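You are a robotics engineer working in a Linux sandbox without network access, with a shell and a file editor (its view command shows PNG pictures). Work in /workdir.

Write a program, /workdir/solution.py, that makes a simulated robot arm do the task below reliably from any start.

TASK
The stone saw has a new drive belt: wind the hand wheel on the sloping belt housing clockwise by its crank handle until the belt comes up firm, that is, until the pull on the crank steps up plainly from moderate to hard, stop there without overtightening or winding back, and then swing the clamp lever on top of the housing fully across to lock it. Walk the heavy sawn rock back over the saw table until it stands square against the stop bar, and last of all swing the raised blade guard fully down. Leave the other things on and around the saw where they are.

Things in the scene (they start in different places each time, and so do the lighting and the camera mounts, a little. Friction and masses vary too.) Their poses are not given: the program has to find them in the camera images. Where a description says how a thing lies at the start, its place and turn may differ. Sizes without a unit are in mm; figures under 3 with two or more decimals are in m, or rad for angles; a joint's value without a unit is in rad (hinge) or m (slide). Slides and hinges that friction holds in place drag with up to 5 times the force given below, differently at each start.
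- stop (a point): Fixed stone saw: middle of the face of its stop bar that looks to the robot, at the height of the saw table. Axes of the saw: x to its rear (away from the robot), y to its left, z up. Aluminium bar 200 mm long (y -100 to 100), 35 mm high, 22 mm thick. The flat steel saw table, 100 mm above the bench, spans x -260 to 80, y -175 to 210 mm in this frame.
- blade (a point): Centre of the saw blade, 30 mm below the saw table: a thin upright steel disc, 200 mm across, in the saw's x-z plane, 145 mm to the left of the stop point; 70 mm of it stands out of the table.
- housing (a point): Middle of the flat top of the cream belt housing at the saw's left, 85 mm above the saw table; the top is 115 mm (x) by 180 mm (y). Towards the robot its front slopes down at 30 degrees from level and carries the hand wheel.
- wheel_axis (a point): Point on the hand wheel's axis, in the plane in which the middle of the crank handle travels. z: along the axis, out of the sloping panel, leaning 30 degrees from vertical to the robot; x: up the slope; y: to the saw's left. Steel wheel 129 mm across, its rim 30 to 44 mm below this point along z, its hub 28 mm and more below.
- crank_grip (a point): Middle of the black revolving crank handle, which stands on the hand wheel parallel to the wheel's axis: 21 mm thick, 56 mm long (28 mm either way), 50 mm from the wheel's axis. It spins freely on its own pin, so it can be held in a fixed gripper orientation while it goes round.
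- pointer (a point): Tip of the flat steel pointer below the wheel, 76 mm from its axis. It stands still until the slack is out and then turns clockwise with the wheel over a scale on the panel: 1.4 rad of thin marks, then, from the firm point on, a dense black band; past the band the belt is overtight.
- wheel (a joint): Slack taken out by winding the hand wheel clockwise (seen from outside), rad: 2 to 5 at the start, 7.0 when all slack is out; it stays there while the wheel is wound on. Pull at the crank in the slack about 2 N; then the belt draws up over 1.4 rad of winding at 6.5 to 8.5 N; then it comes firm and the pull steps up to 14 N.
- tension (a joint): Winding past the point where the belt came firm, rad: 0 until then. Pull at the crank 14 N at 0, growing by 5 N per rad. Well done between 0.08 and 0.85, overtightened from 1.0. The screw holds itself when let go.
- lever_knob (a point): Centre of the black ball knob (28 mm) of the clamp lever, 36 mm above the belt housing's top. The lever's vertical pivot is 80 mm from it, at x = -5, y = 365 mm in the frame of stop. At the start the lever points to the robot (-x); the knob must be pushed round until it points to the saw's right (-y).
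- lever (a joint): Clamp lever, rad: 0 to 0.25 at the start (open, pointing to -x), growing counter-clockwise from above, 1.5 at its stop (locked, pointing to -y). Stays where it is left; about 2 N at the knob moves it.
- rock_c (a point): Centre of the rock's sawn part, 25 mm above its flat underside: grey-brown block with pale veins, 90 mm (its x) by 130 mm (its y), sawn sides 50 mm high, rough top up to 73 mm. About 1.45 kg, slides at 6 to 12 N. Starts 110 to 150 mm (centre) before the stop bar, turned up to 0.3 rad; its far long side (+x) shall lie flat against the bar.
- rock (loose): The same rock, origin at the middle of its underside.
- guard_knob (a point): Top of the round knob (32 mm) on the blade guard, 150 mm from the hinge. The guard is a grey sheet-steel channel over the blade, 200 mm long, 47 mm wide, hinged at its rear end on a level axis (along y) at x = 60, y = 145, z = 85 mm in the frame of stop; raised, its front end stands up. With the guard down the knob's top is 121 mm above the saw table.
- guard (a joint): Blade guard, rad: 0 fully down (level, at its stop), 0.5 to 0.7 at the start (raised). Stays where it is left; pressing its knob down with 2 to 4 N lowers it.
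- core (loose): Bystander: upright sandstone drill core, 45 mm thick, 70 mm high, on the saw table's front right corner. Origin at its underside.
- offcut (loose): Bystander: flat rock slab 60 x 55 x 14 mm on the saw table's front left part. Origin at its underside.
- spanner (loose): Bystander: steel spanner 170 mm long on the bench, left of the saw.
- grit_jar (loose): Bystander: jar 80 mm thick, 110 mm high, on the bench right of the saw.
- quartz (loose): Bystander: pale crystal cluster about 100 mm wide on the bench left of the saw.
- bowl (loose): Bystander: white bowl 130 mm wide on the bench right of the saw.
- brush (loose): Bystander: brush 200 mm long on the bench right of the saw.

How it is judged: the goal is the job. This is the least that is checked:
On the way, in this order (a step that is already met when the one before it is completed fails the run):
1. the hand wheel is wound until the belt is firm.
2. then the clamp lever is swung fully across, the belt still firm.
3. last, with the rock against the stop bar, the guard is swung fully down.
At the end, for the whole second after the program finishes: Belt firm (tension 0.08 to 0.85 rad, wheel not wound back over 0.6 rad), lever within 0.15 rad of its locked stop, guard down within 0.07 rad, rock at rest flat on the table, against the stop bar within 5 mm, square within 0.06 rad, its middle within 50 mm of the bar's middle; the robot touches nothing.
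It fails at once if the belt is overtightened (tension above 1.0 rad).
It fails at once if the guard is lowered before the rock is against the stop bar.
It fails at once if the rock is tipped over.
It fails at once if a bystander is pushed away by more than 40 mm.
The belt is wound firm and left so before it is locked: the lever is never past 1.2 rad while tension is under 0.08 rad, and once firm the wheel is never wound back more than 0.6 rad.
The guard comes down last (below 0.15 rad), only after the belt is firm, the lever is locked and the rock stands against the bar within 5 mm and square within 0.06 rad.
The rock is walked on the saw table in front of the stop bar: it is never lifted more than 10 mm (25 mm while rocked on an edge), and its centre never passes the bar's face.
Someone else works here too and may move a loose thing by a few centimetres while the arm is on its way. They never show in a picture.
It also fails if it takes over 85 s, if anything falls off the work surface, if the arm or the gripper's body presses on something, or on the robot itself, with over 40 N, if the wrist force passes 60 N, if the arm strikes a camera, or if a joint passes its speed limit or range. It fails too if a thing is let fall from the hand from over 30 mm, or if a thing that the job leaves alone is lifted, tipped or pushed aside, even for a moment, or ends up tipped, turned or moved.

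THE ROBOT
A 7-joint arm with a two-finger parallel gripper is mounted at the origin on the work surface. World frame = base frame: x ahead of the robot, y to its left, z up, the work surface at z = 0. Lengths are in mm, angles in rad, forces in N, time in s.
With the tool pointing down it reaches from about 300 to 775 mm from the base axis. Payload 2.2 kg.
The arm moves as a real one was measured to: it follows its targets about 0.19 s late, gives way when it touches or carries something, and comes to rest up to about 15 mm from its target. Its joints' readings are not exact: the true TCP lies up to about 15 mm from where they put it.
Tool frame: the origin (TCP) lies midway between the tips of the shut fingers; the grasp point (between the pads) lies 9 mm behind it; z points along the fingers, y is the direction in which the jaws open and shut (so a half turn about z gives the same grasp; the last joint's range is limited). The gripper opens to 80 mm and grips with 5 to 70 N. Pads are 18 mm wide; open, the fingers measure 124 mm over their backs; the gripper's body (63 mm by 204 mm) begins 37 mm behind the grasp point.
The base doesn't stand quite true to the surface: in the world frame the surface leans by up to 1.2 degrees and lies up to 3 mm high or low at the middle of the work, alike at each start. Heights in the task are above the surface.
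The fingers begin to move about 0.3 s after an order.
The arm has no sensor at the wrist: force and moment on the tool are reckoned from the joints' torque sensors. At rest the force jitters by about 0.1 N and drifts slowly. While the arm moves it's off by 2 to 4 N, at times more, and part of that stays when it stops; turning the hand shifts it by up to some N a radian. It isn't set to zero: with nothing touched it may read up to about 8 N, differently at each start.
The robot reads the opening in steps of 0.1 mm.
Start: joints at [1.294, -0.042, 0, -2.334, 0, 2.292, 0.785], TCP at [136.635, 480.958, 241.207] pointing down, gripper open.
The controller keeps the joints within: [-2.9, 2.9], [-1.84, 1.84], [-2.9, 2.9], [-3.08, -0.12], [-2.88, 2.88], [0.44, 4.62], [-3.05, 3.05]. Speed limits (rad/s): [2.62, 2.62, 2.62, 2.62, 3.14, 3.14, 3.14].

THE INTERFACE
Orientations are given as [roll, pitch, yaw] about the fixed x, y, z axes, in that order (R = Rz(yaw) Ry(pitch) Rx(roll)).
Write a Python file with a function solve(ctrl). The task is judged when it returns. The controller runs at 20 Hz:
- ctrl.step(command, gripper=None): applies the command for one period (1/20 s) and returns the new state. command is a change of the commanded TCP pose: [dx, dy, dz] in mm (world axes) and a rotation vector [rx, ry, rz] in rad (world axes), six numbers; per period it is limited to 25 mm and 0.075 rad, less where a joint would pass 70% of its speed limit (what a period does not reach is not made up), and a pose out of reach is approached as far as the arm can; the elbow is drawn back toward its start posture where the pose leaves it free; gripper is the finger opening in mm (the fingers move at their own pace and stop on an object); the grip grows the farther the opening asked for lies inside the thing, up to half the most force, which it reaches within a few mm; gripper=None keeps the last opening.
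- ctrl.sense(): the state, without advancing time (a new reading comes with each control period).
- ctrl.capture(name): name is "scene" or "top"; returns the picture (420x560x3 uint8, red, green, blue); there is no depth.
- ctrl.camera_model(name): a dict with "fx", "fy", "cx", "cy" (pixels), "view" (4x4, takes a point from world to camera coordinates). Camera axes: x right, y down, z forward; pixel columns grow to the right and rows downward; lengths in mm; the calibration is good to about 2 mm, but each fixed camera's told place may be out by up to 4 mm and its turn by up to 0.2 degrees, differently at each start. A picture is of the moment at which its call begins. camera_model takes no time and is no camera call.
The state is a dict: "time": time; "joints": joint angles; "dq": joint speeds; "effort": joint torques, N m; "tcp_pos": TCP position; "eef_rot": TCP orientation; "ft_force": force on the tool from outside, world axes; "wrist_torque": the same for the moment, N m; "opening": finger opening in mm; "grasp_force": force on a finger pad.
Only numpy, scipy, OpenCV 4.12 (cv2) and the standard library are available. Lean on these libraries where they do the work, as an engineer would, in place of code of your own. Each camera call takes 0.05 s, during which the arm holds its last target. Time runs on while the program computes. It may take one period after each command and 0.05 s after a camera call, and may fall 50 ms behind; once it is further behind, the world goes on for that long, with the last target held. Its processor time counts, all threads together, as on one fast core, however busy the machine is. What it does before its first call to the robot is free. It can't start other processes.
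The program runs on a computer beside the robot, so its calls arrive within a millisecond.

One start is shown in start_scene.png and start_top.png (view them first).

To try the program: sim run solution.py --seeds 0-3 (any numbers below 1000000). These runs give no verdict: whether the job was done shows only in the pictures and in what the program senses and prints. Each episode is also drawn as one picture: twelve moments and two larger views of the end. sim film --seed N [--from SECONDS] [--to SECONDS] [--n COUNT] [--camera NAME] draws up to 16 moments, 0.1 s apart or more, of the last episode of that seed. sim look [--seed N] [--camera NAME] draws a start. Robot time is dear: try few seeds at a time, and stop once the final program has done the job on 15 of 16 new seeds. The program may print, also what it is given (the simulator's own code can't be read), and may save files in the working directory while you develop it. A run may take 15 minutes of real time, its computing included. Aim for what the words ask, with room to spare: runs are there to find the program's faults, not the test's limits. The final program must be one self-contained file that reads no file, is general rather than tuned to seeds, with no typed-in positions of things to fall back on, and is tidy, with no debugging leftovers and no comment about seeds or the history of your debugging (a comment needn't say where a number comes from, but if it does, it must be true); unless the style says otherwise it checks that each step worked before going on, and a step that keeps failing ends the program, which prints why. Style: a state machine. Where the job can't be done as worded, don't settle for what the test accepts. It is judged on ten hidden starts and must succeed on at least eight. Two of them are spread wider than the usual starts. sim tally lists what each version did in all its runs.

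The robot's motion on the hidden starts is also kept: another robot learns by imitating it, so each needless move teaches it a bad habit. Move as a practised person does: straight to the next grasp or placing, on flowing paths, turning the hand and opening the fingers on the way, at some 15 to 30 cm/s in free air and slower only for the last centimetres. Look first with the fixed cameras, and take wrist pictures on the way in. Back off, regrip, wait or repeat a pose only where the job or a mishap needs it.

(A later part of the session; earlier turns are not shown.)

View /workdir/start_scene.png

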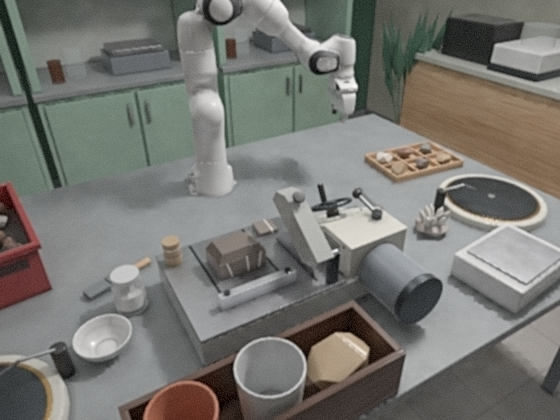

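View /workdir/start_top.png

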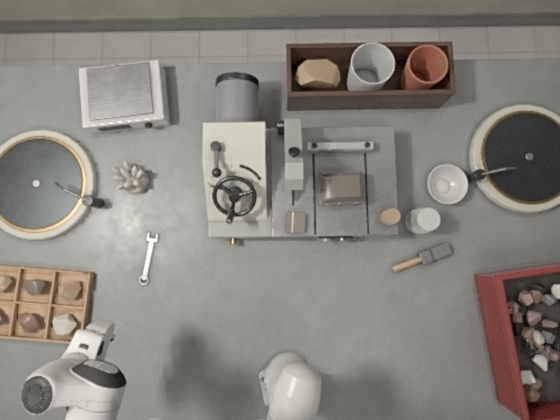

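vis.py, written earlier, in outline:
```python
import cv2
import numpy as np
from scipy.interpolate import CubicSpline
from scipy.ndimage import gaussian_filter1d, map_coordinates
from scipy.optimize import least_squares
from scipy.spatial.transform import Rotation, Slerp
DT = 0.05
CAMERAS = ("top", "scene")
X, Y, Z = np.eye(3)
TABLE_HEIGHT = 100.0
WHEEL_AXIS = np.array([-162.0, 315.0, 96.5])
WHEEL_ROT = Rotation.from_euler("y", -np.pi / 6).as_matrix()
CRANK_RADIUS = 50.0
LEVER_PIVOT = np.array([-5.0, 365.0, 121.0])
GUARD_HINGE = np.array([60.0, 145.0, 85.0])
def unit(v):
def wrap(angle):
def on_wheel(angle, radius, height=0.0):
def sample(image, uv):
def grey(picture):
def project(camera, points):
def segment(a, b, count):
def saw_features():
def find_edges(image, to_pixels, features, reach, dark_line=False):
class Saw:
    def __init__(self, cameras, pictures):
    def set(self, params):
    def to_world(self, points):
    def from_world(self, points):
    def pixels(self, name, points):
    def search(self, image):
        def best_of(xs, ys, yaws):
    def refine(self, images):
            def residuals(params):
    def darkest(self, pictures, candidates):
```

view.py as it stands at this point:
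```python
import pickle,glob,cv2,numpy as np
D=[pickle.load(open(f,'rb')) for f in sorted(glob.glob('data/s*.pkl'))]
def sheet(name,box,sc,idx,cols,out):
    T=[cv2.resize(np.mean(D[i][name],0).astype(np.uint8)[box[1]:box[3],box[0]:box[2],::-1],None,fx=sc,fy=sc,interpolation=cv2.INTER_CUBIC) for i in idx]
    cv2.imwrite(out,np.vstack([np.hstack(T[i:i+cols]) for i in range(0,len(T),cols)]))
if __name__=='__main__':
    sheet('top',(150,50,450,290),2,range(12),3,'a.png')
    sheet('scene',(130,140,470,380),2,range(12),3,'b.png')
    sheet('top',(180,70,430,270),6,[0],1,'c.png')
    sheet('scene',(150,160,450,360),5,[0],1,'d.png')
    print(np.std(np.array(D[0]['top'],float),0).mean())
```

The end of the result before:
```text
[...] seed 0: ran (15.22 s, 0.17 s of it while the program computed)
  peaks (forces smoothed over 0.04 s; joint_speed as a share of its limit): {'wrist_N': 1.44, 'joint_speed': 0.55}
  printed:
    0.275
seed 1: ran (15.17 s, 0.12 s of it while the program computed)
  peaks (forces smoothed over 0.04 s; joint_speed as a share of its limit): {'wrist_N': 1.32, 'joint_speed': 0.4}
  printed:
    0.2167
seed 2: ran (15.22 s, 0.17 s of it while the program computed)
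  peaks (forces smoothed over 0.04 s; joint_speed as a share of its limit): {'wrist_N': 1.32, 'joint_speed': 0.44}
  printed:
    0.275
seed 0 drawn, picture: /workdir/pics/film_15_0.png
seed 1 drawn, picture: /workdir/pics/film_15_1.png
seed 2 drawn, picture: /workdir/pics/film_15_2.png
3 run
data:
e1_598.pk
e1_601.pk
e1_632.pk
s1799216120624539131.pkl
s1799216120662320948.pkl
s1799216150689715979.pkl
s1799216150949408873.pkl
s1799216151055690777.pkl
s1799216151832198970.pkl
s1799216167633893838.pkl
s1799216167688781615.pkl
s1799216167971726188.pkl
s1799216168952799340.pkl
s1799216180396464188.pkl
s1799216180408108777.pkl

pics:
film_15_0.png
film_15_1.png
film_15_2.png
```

```bash
cd /workdir; cat > v1.py <<'E'
from vis import *
import pickle,glob
np.set_printoptions(suppress=True,precision=1,linewidth=170)
rows=[]
for f in sorted(glob.glob('data/e1_*')):
    d=pickle.load(open(f,'rb'))
    for n in CAMERAS:
        row=[]
        for p in d['pics']:
            t=p['st']['tcp_pos'];R=Rotation.from_euler('xyz',p['st']['eef_rot']).as_matrix();c=d['cams'][n];sh=d['params'][6:8] if n=='top' else d['params'][8:]
            u=project(c,t-30*R[:,2]);im=cv2.getRectSubPix(p[n],(95,80),tuple(map(float,u.round()+[0,.5])));o=u.round()+[0,.5]-[47,39.5]
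            im=cv2.resize(im[...,::-1],None,fx=4,fy=4,interpolation=cv2.INTER_CUBIC);w=p['st']['opening']/2
            for q in [(0,w,0),(0,-w,0)]+[(x,y,-46) for x in(-20,20) for y in(-100,100)]:
                cv2.circle(im,tuple(((project(c,t+R@q)+sh-o+.5)*4-.5).round().astype(int)),2,(0,0,255),-1)
            row.append(im)
        rows.append(np.hstack(row))
cv2.imwrite('a.png',np.vstack(rows))
for l in d['log'][::4]:
    print(round(l['time'],2),l['cp'],l['tcp_pos']-l['cp'],l['ft_force'],(Rotation.from_euler('xyz',l['eef_rot'])*Rotation.from_matrix(l['cR']).inv()).as_rotvec()*100,l['opening'])
E
python3 v1.py
```

View /workdir/a.png

View /workdir/pics/film_15_0.png

```text
0.33 [137.7 480.7 241.9] [-0.6  0.5 -0. ] [ 1.3  1.2 -2. ] [ 0.   0.1 -0. ] 80.512
0.53 [151.  468.4 242.1] [-12.6  12.5  -0.2] [ 0.4  1.1 -2.6] [ 0.5  2.1 -0.6] 80.512
0.72 [178.8 442.7 242.4] [-25.8  30.4  -2.3] [ 0.3  3.  -3.1] [ 0.4  4.5 -1.7] 69.632
0.93 [217.2 407.2 242.9] [-32.4  40.8  -4.3] [ 0.8  2.2 -3.2] [-0.6  6.3 -2.5] 60.248000000000005
1.12 [262.4 365.4 243.4] [-35.1  46.   -3.4] [ 0.7  2.5 -2.6] [-0.7  7.3 -3.1] 59.976
1.32 [310.6 320.9 244. ] [-35.8  46.9  -2.6] [ 0.2  1.9 -2.3] [-0.3  7.7 -3.5] 59.976
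1.52 [357.7 277.3 244.6] [-34.4  44.   -2.1] [ 0.5  1.7 -1.9] [ 0.2  7.5 -3.7] 59.976
1.73 [400.  238.2 245.1] [-30.6  38.   -1.4] [ 0.6  2.3 -3.3] [ 0.5  6.7 -3.6] 59.976
1.93 [433.6 207.2 245.5] [-25.3  28.4   1.2] [ 1.6  2.  -3.4] [ 0.8  5.2 -3.3] 59.976
2.12 [454.7 187.7 245.7] [-17.7  16.    3.9] [ 0.3  1.8 -3.9] [ 0.8  3.2 -2.9] 59.976
2.33 [459.8 183.  245.8] [-7.6  1.3  1.7] [ 0.7  1.5 -2.8] [ 0.5  1.5 -2.5] 59.976
2.52 [459.8 183.  245.8] [-3.1 -3.7  0.3] [ 0.6  1.5 -3.1] [ 0.2  1.  -2.3] 59.976
2.73 [459.8 183.  245.8] [-3.3 -1.8  0.7] [ 0.8  1.4 -3.5] [-0.2  0.7 -1.8] 59.976
2.92 [459.8 183.  245.8] [-3.  -1.7  1.1] [ 1.1  1.3 -3.4] [-0.5  0.4 -1.7] 59.976
3.12 [459.8 183.  245.8] [-2.5 -2.1  1.3] [ 1.6  1.5 -3.7] [-0.7  0.1 -1.6] 59.976
3.42 [458.6 186.6 244.8] [-0.7 -6.   2.4] [ 1.   1.3 -3.2] [-1.  -0.2 -1.4] 59.976
3.62 [456.3 202.1 242. ] [ -0.  -17.4   4.3] [ 0.8 -0.2 -3.8] [-1.4 -0.2 -0.5] 59.976
3.83 [458.5 217.9 241.6] [ -5.1 -18.1   3. ] [ 0.8  0.6 -2.9] [-1.4 -0.4  1.1] 59.976
4.03 [464.9 232.3 243.7] [ -9.5 -15.7   1. ] [ 0.2  2.4 -2.7] [-0.6 -0.9  1.9] 59.976
4.22 [475.  243.9 247.9] [-12.3 -12.9  -1.2] [ 1.2  1.3 -2.8] [ 0.3 -1.2  2.3] 59.976
4.42 [487.6 251.6 254. ] [-14.3  -9.7  -2.9] [ 0.   1.8 -3.5] [ 0.7 -1.5  1.5] 59.976
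4.62 [501.5 254.4 261.2] [-15.4  -5.2  -4.3] [-0.7  1.4 -2.7] [ 1.1 -1.8  0.4] 59.976
4.83 [515.3 252.2 268.9] [-15.5   0.6  -4.9] [ 0.1  1.7 -3.3] [ 1.1 -1.8  0.2] 59.976
5.03 [527.6 245.2 276.2] [-14.    6.3  -4.9] [-0.5  1.9 -2.9] [ 1.  -1.9  0.2] 59.976
5.22 [537.1 234.  282.4] [-10.6  10.3  -4.3] [ 0.2  1.8 -1.8] [ 1.  -1.9  0.1] 59.976
5.42 [542.9 219.9 286.9] [-6.2 12.8 -3.4] [ 0.2  1.4 -2.5] [ 0.7 -1.9 -0. ] 59.976
5.62 [544.4 204.2 289.3] [-0.3 14.6 -3.8] [ 0.3  2.5 -3.3] [ 0.1 -1.3 -0.3] 59.976
5.83 [541.4 188.5 289.2] [ 8.1 15.9 -3.1] [ 0.4  2.9 -3.2] [-0.7 -0.8 -0.8] 59.976
6.03 [534.2 174.5 286.7] [15.8 14.9 -0.4] [ 0.6  3.2 -3. ] [-1.7 -0.3 -1.2] 59.976
6.22 [523.6 163.6 282.1] [19.6 12.5  1.6] [ 1.6  0.9 -3.1] [-1.8  0.2 -1.5] 59.976
6.42 [510.6 156.8 275.8] [21.4  9.1  2.7] [ 0.8  1.9 -1.9] [-1.1  0.8 -1.8] 59.976
6.62 [496.6 154.8 268.4] [22.1  4.1  3.5] [ 0.9  1.9 -2.1] [-0.6  1.4 -1.5] 59.976
6.83 [483.  158.  260.8] [21.5 -1.4  3.9] [ 1.   1.7 -2.9] [-1.   1.7 -0.2] 59.976
7.03 [471.2 165.8 253.6] [18.8 -5.3  3.6] [ 0.9  0.4 -3.7] [-1.1  1.8  0.1] 59.976
7.22 [462.3 177.6 247.6] [14.8 -8.5  2.7] [ 1.5  1.5 -2.9] [-1.1  1.8  0.2] 59.976
7.42 [458.1 188.3 244.3] [ 9.1 -7.1  0.9] [ 0.9  0.8 -3.5] [-1.   1.7  0.3] 59.976
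7.62 [458.1 188.3 244.3] [ 4.   2.5 -0.6] [ 1.6  2.3 -3.3] [-0.6  1.3  0.5] 59.976
7.83 [458.1 188.3 244.3] [ 4.3  1.6 -0.6] [ 1.7  2.2 -3.1] [-0.7  1.3  0.2] 59.976
8.03 [458.1 188.3 244.3] [ 4.7  0.8 -0.6] [ 1.8  2.2 -2.8] [-0.7  1.3  0. ] 59.976
8.32 [473.3 191.4 248.9] [-10.5  -2.3  -5.2] [ 1.4  1.9 -2.6] [-1.6 -2.9  0. ] 59.976
8.53 [510.9 198.9 260.2] [-38.6  -9.4  -9.3] [-1.2  1.3 -4. ] [ -1.4 -10.3  -0.7] 53.856
8.72 [559.  208.6 274.7] [-53.3 -18.8  -5.5] [-0.2  1.3 -2.6] [ -2.9 -14.3  -1.7] 34.408
8.93 [605.7 218.  288.7] [-56.2 -20.3  -0.9] [ 0.2  1.3 -2. ] [ -3.6 -14.3  -1.8] 14.416
9.12 [638.8 224.6 298.6] [-45.7 -15.1   2.3] [ 0.3  2.  -1.7] [ -3.5 -11.   -1.4] 0.544
9.32 [647.6 226.4 301.3] [-19.2  -8.7   3.8] [ 1.   2.2 -2. ] [-2.3 -5.1 -1.1] 0.408
9.53 [647.6 226.4 301.3] [-2.1 -4.3 -1. ] [ 1.   1.2 -2.9] [-1.6 -2.7 -0.9] 0.408
9.72 [647.6 226.4 301.3] [ 1.  -3.  -2.4] [-0.3  0.4 -2.3] [-1.4 -2.3 -0.8] 0.408
9.93 [647.6 226.4 301.3] [ 1.3 -2.7 -0.8] [-0.   0.3 -1.4] [-1.3 -2.4 -0.8] 0.408
10.22 [646.4 225.7 301.5] [ 2.6 -1.8 -0.8] [-0.1  0.2 -1.6] [-1.2 -2.3 -0.8] 0.408
10.43 [620.1 211.4 305.3] [28.6 12.4 -4.8] [ 0.8  0.9 -1.3] [-1.2 -2.3 -0.7] 0.408
10.62 [570.4 184.4 312.6] [ 60.9  29.  -12.6] [ 1.9  2.4 -2.5] [-2.1 -0.2 -0.5] 0.408
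10.82 [511.8 152.5 321.2] [ 78.1  35.9 -11.3] [ 1.2  2.  -2.2] [-2.6  1.3 -0.4] 0.408
11.03 [458.6 123.5 329. ] [74.  31.4 -5.3] [ 0.9  1.5 -2.4] [-2.9  2.2 -0.5] 0.408
11.22 [425.1 105.3 333.9] [50.  19.3 -0.4] [ 0.1  1.4 -2.6] [-2.8  2.7 -0.7] 0.408
11.43 [420.2 100.6 333.4] [15.8  6.   4.4] [ 0.3  1.  -3.4] [-2.1  2.2  0.8] 0.408
11.62 [419.3  86.1 324.5] [ 4.5 13.7 11.6] [-0.1  2.9 -1.5] [-1.5  1.4 10.8] 0.408
11.82 [417.9  60.8 309.1] [ 5.5 23.6 16. ] [ 1.4  2.6 -2.3] [-0.9  1.4 19.8] 16.184
12.03 [416.   28.6 289.5] [ 6.5 29.2 19.5] [ 2.4  1.  -2.7] [-0.3  1.4 25.4] 36.176
12.22 [414.   -6.5 268.2] [ 5.4 31.4 22.2] [ 4.1  1.3 -2. ] [ 0.3  1.1 28. ] 56.032
12.43 [412.  -40.7 247.4] [ 3.6 30.6 22.9] [ 5.9 -0.8 -2.8] [ 0.8  0.7 27.5] 59.976
12.62 [410.3 -69.9 229.6] [ 2.3 26.6 20.3] [ 5.3 -2.1 -3.4] [ 1.   0.5 24.2] 59.976
12.82 [409.2 -90.4 217.2] [ 1.3 18.9 15.2] [ 6.9 -4.5 -2.2] [ 1.1  0.6 17.8] 59.976
13.03 [408.7 -98.  212.5] [0.5 7.4 7.5] [ 6.1 -5.5 -2.4] [0.9 1.  8.6] 59.976
13.22 [408.7 -98.  212.5] [-0.2  0.6  1.9] [ 6.4 -5.7 -2.6] [0.8 1.4 2.8] 59.976
13.43 [408.7 -98.  212.5] [-0.2  0.4  1.6] [ 5.2 -5.6 -2.5] [0.8 1.4 1.8] 59.976
13.62 [408.7 -98.  212.5] [-0.2  0.3  1.6] [ 5.2 -5.8 -2.5] [0.8 1.4 1.6] 59.976
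13.82 [408.7 -98.  212.5] [-0.2  0.   1.6] [ 5.5 -5.7 -2.6] [0.7 1.4 1.5] 59.976
```

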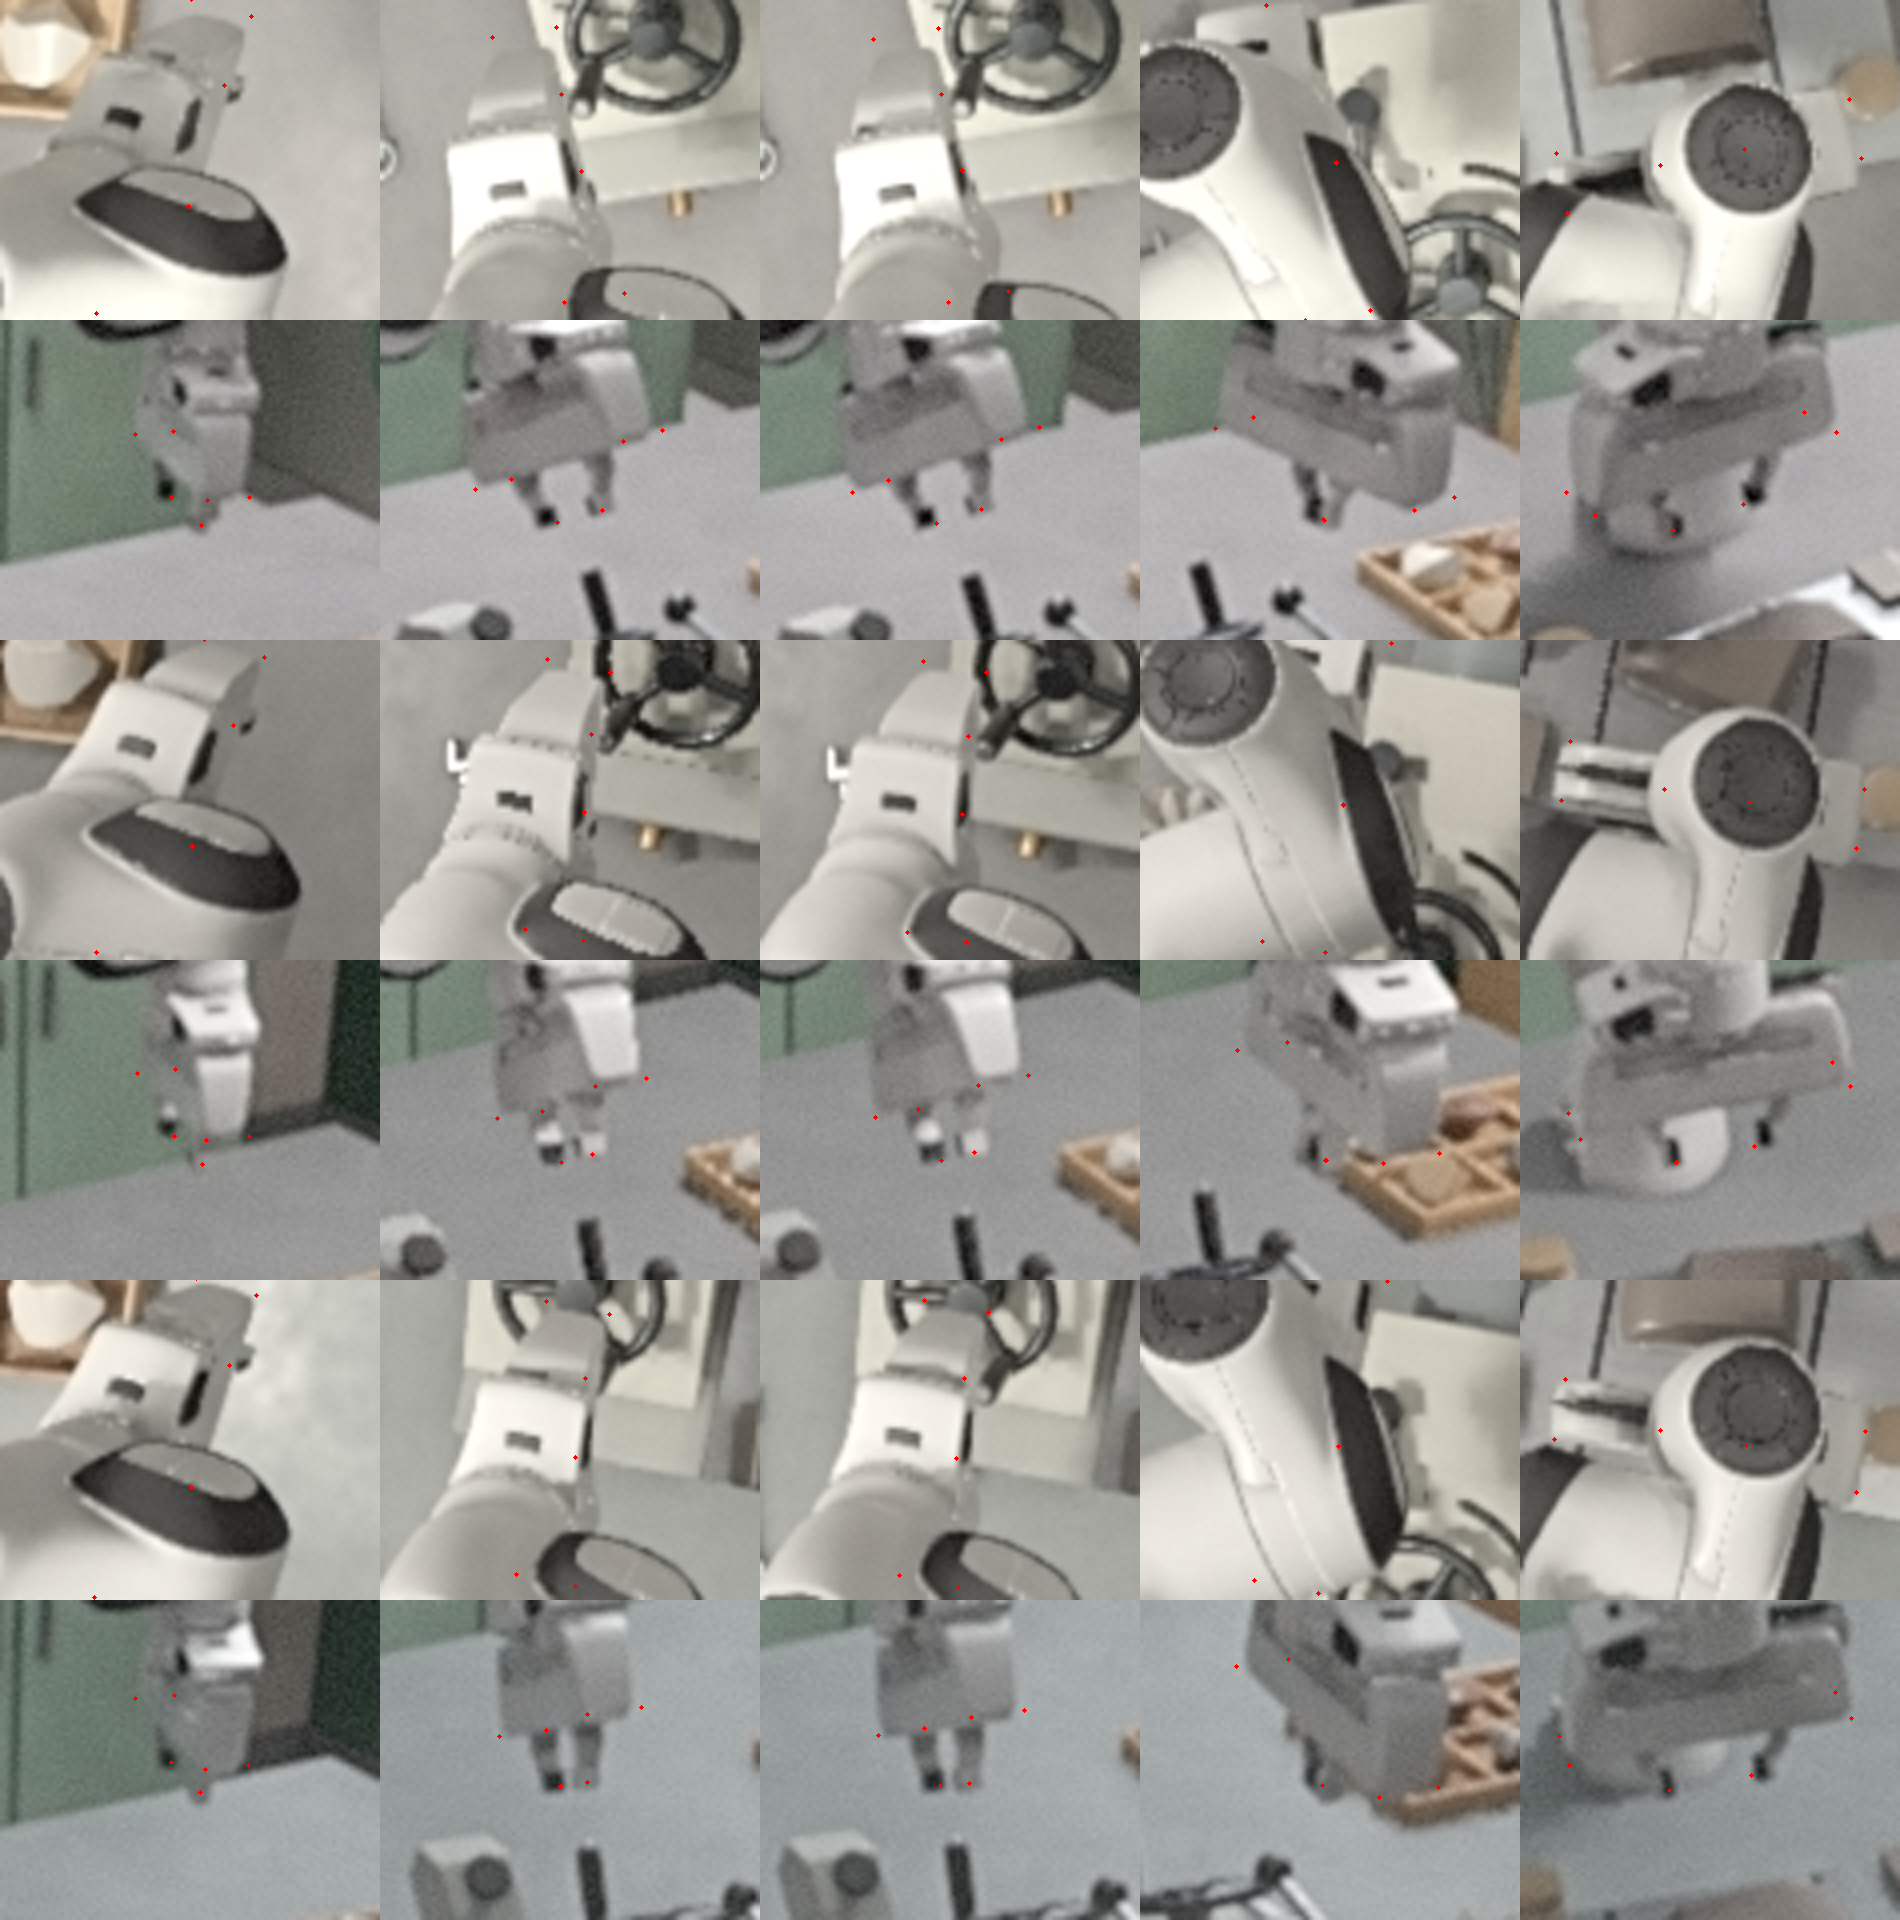

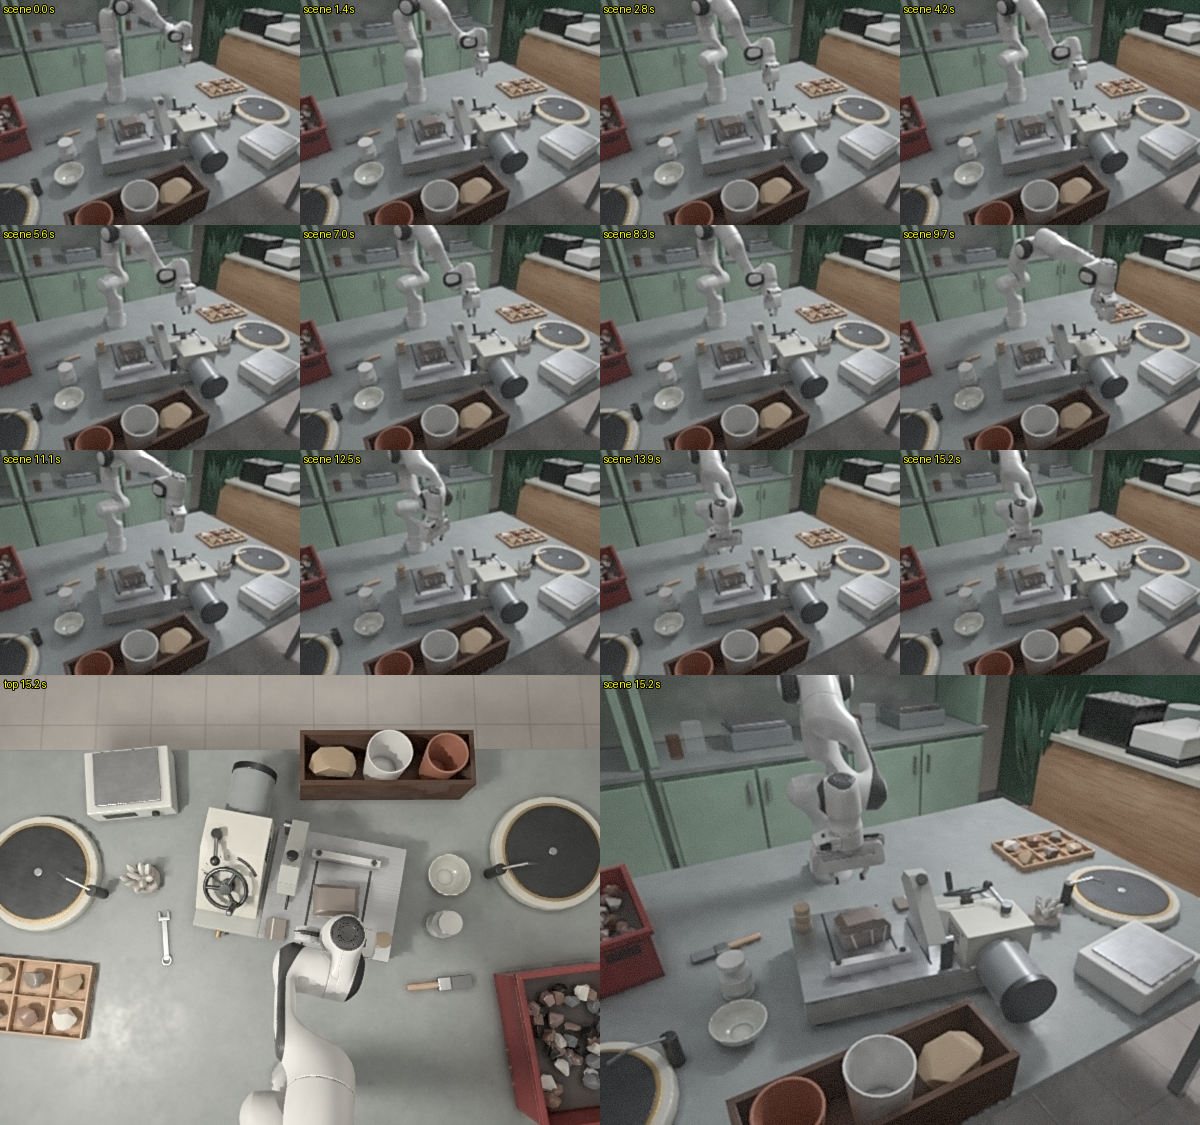

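```bash
cd /workdir; python3 - <<'E'
s=open('e1_body.py').read()
s=s[:s.index("    W=saw.rot")]+'''    W=saw.rot@WHEEL_ROT;c=saw.to_world(WHEEL_AXIS)
    V=cams['scene']['view'];eye=-V[:3,:3].T@V[:3,3];v=(eye-c)@W;az=np.arctan2(v[1],v[0])+.42;print('az',az,v)
    j=W@[np.cos(az),np.sin(az),0];Rw=Rotation.from_matrix(np.c_[np.cross(j,-W[:,2]),j,-W[:,2]])
    A.move(saw.to_world(on_wheel(a,50,65)),Rw,1.8,70);A.snap('fly');A.hold(.4);A.snap('hover')
    off=np.zeros(3)
    A.move(saw.to_world(on_wheel(a,50,0)),Rw,.8);A.hold(.3)
    g=A.p.copy()
    for i in range(6):A.step(A.p+.3*(g-A.st['tcp_pos']))
    A.snap('pre');b=np.mean([l['ft_force'] for l in A.log[-5:]],0);A.hold(1.0,0);A.snap('grip');n0=len(A.log)
    th=a;tm=a;pts=[];cc=np.zeros(2);ft=0;hit=None
    for i in range(200):
        th-=min(1.3,i*.2)*DT;A.step(c+W@np.r_[cc+50*np.array([np.cos(th),np.sin(th)]),0])
        q=((A.st['tcp_pos']-c)@W)[:2];pts.append(q);P=np.array(pts)
        u=unit(P-cc);r=np.linalg.norm(P-cc,axis=1)-50;cc=cc+.3*np.linalg.solve(u.T@u+np.eye(2)*2,u.T@r-2*cc)
        tm+=wrap(np.arctan2(*(q-cc)[::-1])-tm);f=(A.st['ft_force']-b)@W;ft+=.4*(f@[-np.sin(tm),np.cos(tm),0]-ft)
        if i%10==0:A.pics.append(dict(tag='w',st=A.st,top=ctrl.capture('top')));th-=1.3*DT
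        if hit is None and ft>12.5:hit=tm
        if hit is not None and tm<hit-.3:break
    print('a',a,'hit',hit,'cc',cc);A.hold(.5);A.snap('end');n1=len(A.log);A.move(A.st['tcp_pos'],Rw,.2);A.hold(.8,60);A.move(A.p+W[:,2]*70,Rw,.6);A.hold(.2);A.snap('up')
    A.move(saw.to_world(np.array([-90,400,190.])),Rotation.from_euler('xyz',[np.pi,0,saw.params[5]+.8]),1,0);A.hold(.3);A.snap('lev')
    pickle.dump(dict(cams=cams,log=A.log,pics=A.pics,params=saw.params,a=a,b=b,cc=cc,n=(n0,n1)),open('data/e2_%d.pk'%int(saw.origin[0]),'wb'))
'''
open('e2.py','w').write(open('vis.py').read()+s)
E
sim run e2.py --seeds 0-3
cat > v2.py <<'E'
from vis import *
import pickle,glob
def mk(d):
    s=Saw.__new__(Saw);s.cameras=d['cams'];s.set(d['params']);return s
def unwarp(s,img,h=-55,sc=1.4,n=300):
    g=(np.arange(n)-n/2)/sc;yy,xx=np.meshgrid(-g,-g);u=s.pixels('top',on_wheel(np.arctan2(yy,xx),np.hypot(xx,yy),h)).astype(np.float32)
    return cv2.remap(img[...,::-1].copy(),u[...,0],u[...,1],cv2.INTER_CUBIC)
if __name__=='__main__':
  rows=[];pl=[]
  for f in sorted(glob.glob('data/e2_*')):
    d=pickle.load(open(f,'rb'));s=mk(d);W=s.rot@WHEEL_ROT;c=s.to_world(WHEEL_AXIS);L=d['log'][d['n'][0]:d['n'][1]]
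    q=(np.array([l['tcp_pos'] for l in L])-c)@W-np.r_[d['cc'],0];k=(np.array([l['cp'] for l in L])-c)@W-np.r_[d['cc'],0];F=(np.array([l['ft_force'] for l in L])-d['b'])@W
    th=np.unwrap(np.arctan2(q[:,1],q[:,0]));th+=round((d['a']-th[0])/6.283)*6.283;ft=-F[:,0]*np.sin(th)+F[:,1]*np.cos(th);fr=F[:,0]*np.cos(th)+F[:,1]*np.sin(th);lag=wrap(th-np.arctan2(k[:,1],k[:,0]))*50
    im=np.full((400,900,3),255,np.uint8)
    for y in range(-10,30,5):cv2.line(im,(0,280-y*10),(900,280-y*10),(200,)*3 if y else (0,0,0))
    for x in range(-6,5):cv2.putText(im,str(x),(int((4-x)*90),395),0,.5,(0,0,0));cv2.line(im,(int((4-x)*90),0),(int((4-x)*90),400),(220,)*3)
    for v,col in((ft,(0,0,255)),(fr,(0,160,0)),(F[:,2],(255,0,0)),(lag/2,(0,0,0)),(np.hypot(q[:,0],q[:,1])-50,(255,0,255)),(q[:,2],(200,200,0))):
        cv2.polylines(im,[np.c_[(4-th)*90,280-v*10].astype(np.int32)],False,col)
    pl.append(im);print(f,d['a'],th[0],th[-1],L[0]['opening'],L[-1]['opening'],L[0]['grasp_force'])
    P=d['pics'];w=[p for p in P if p['tag']=='w'];rows.append(np.hstack([unwarp(s,p['top']) for p in [P[0],w[-4],w[-2]]+P[-3:]]))
  cv2.imwrite('a.png',np.vstack([np.hstack(pl[:2]),np.hstack(pl[2:])]));cv2.imwrite('b.png',np.vstack(rows))
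E
python3 v2.py
```

View /workdir/a.png

View /workdir/b.png

```text
seed 0: ran (16.44 s, 0.09 s of it while the program computed)
  peaks (forces smoothed over 0.04 s; joint_speed as a share of its limit): {'wrist_N': 28.85, 'joint_speed': 0.56}
  printed:
    0.1917
    az 0.02653627010370002 [1211.88943665 -503.06704529   86.6611267 ]
    a 3.7649999999999997 hit -2.22352889407271 cc [3.66239998 2.17553668]
seed 1: ran (14.87 s, 0.12 s of it while the program computed)
  peaks (forces smoothed over 0.04 s; joint_speed as a share of its limit): {'wrist_N': 33.14, 'joint_speed': 0.51}
  printed:
    0.2167
    az -0.2378106380517943 [1118.75374809 -864.35223168  109.81168999]
    a 1.845 hit -2.2138740270547843 cc [9.19635964 1.87776376]
seed 2: ran (15.42 s, 0.17 s of it while the program computed)
  peaks (forces smoothed over 0.04 s; joint_speed as a share of its limit): {'wrist_N': 28.35, 'joint_speed': 0.53}
  printed:
    0.275
    az 0.004790610560586994 [1245.56284966 -549.09240848   51.05521984]
    a 2.4 hit -2.217154773210563 cc [4.28250003 2.93219104]
seed 3: ran (15.89 s, 0.09 s of it while the program computed)
  peaks (forces smoothed over 0.04 s; joint_speed as a share of its limit): {'wrist_N': 26.59, 'joint_speed': 0.53}
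  printed:
    0.1917
    az -0.1843944467416509 [1078.94533978 -745.12778815  148.17730311]
    a 3.225 hit -2.2008019211920637 cc [ 8.29524315 -2.04691348]
seed 0 drawn, picture: /workdir/pics/film_19_0.png
seed 1 drawn, picture: /workdir/pics/film_19_1.png
seed 2 drawn, picture: /workdir/pics/film_19_2.png
seed 3 drawn, picture: /workdir/pics/film_19_3.png
4 run
data/e2_598.pk 1.845 1.9030963184662104 -2.7845407814361964 20.400000000000002 20.400000000000002 34.69727641322212
data/e2_601.pk 2.4 2.4040519698665377 -2.9630159193534933 20.400000000000002 20.400000000000002 34.69409238925891
data/e2_632.pk 3.7649999999999997 3.7499423840909922 -2.977727680218085 20.400000000000002 20.400000000000002 34.442011633655056
data/e2_687.pk 3.225 3.175184756882992 -2.7570039530280264 20.400000000000002 20.400000000000002 34.94801958790049
```

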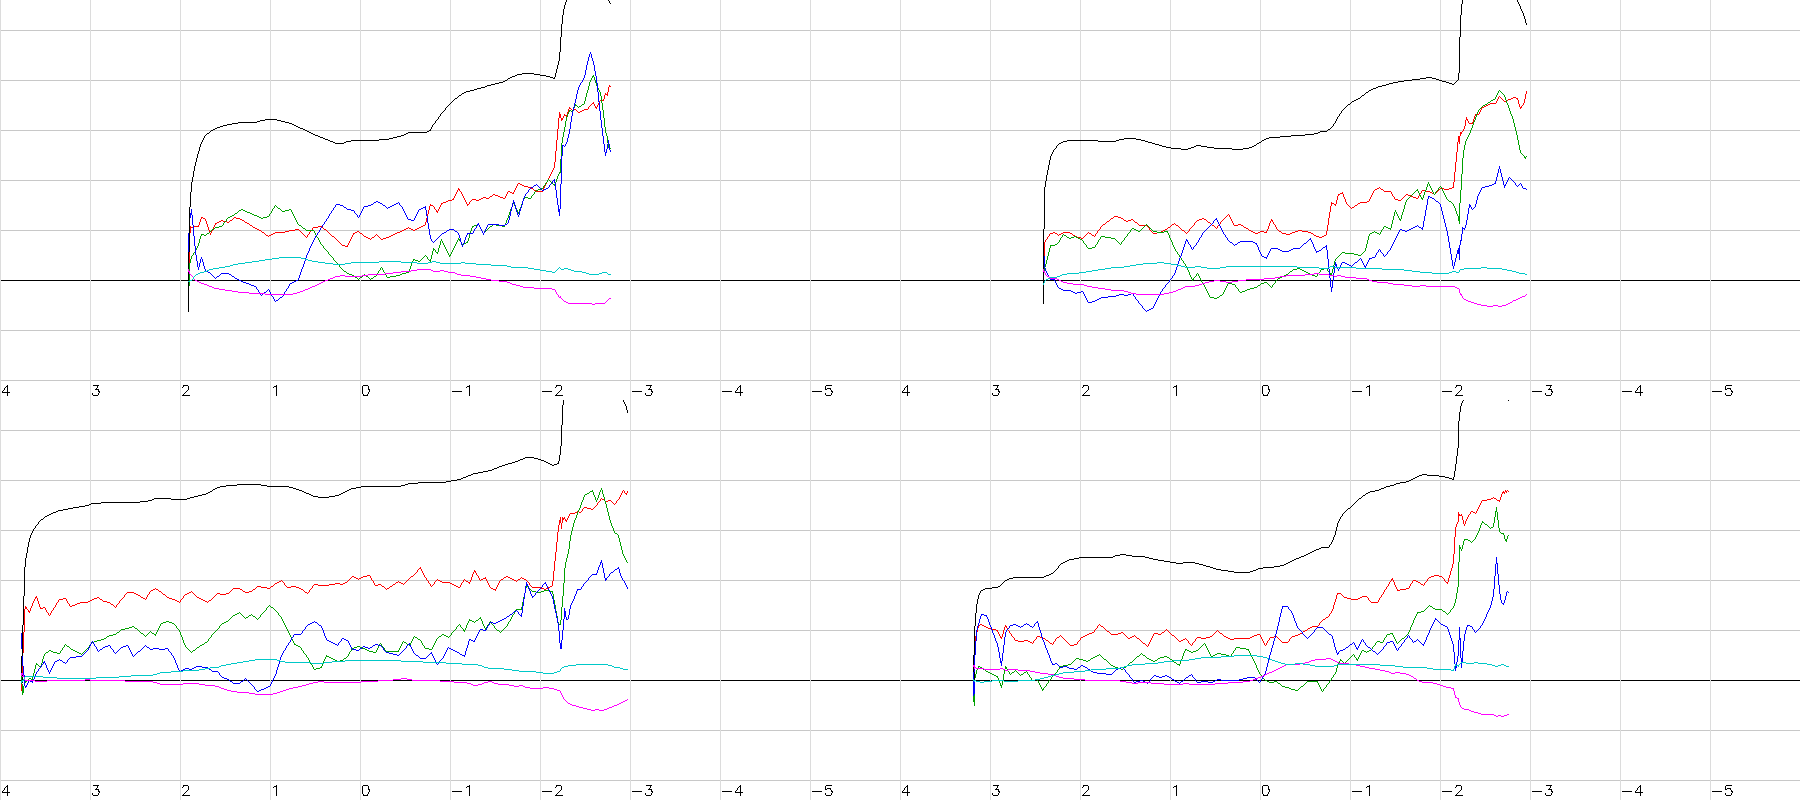

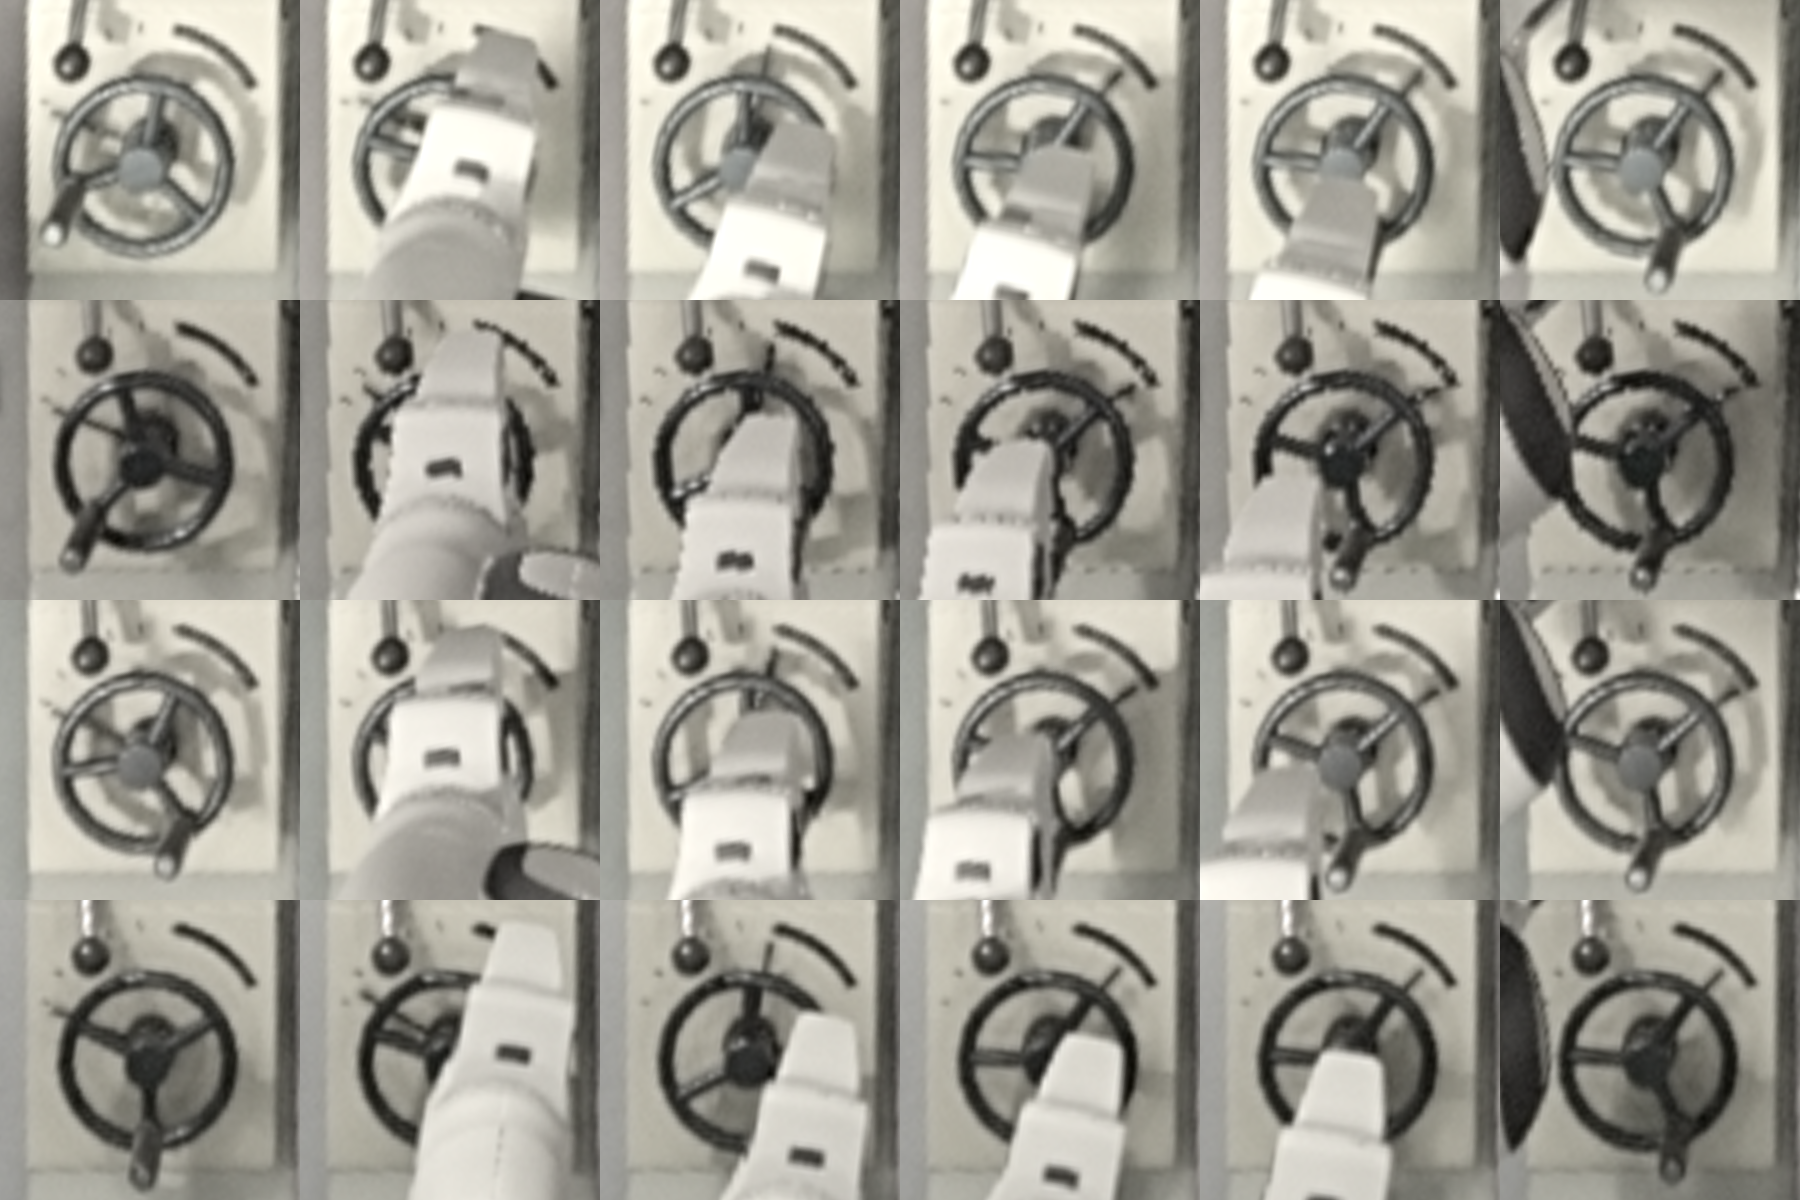

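```bash
cd /workdir; cat > t2.py <<'E'
from vis import *
from view import D
import pickle
S=[Saw({n:d[n+'_cam'] for n in CAMERAS},{n:d[n][0] for n in CAMERAS}) for d in D]
pickle.dump([s.params for s in S],open('saws.pk','wb'))
T=[]
for s,d in zip(S,D):
    r=[]
    for n in CAMERAS:
        x,y=(s.pixels(n,np.array([-130,0,30.]))-[45,40]).astype(int);im=d[n][0][y:y+80,x:x+90].astype(np.float32)
        w=(im[...,0]-im[...,2])/(im.mean(2)+10)
        r+=[im[...,::-1].astype(np.uint8),np.dstack([np.clip(w*600+70,0,255).astype(np.uint8)]*3)]
    T.append(cv2.resize(np.hstack(r),None,fx=2.7,fy=2.7,interpolation=cv2.INTER_CUBIC))
cv2.imwrite('a.png',np.vstack([np.hstack(T[i:i+2]) for i in range(0,12,2)]))
E
python3 t2.py
```

View /workdir/a.png

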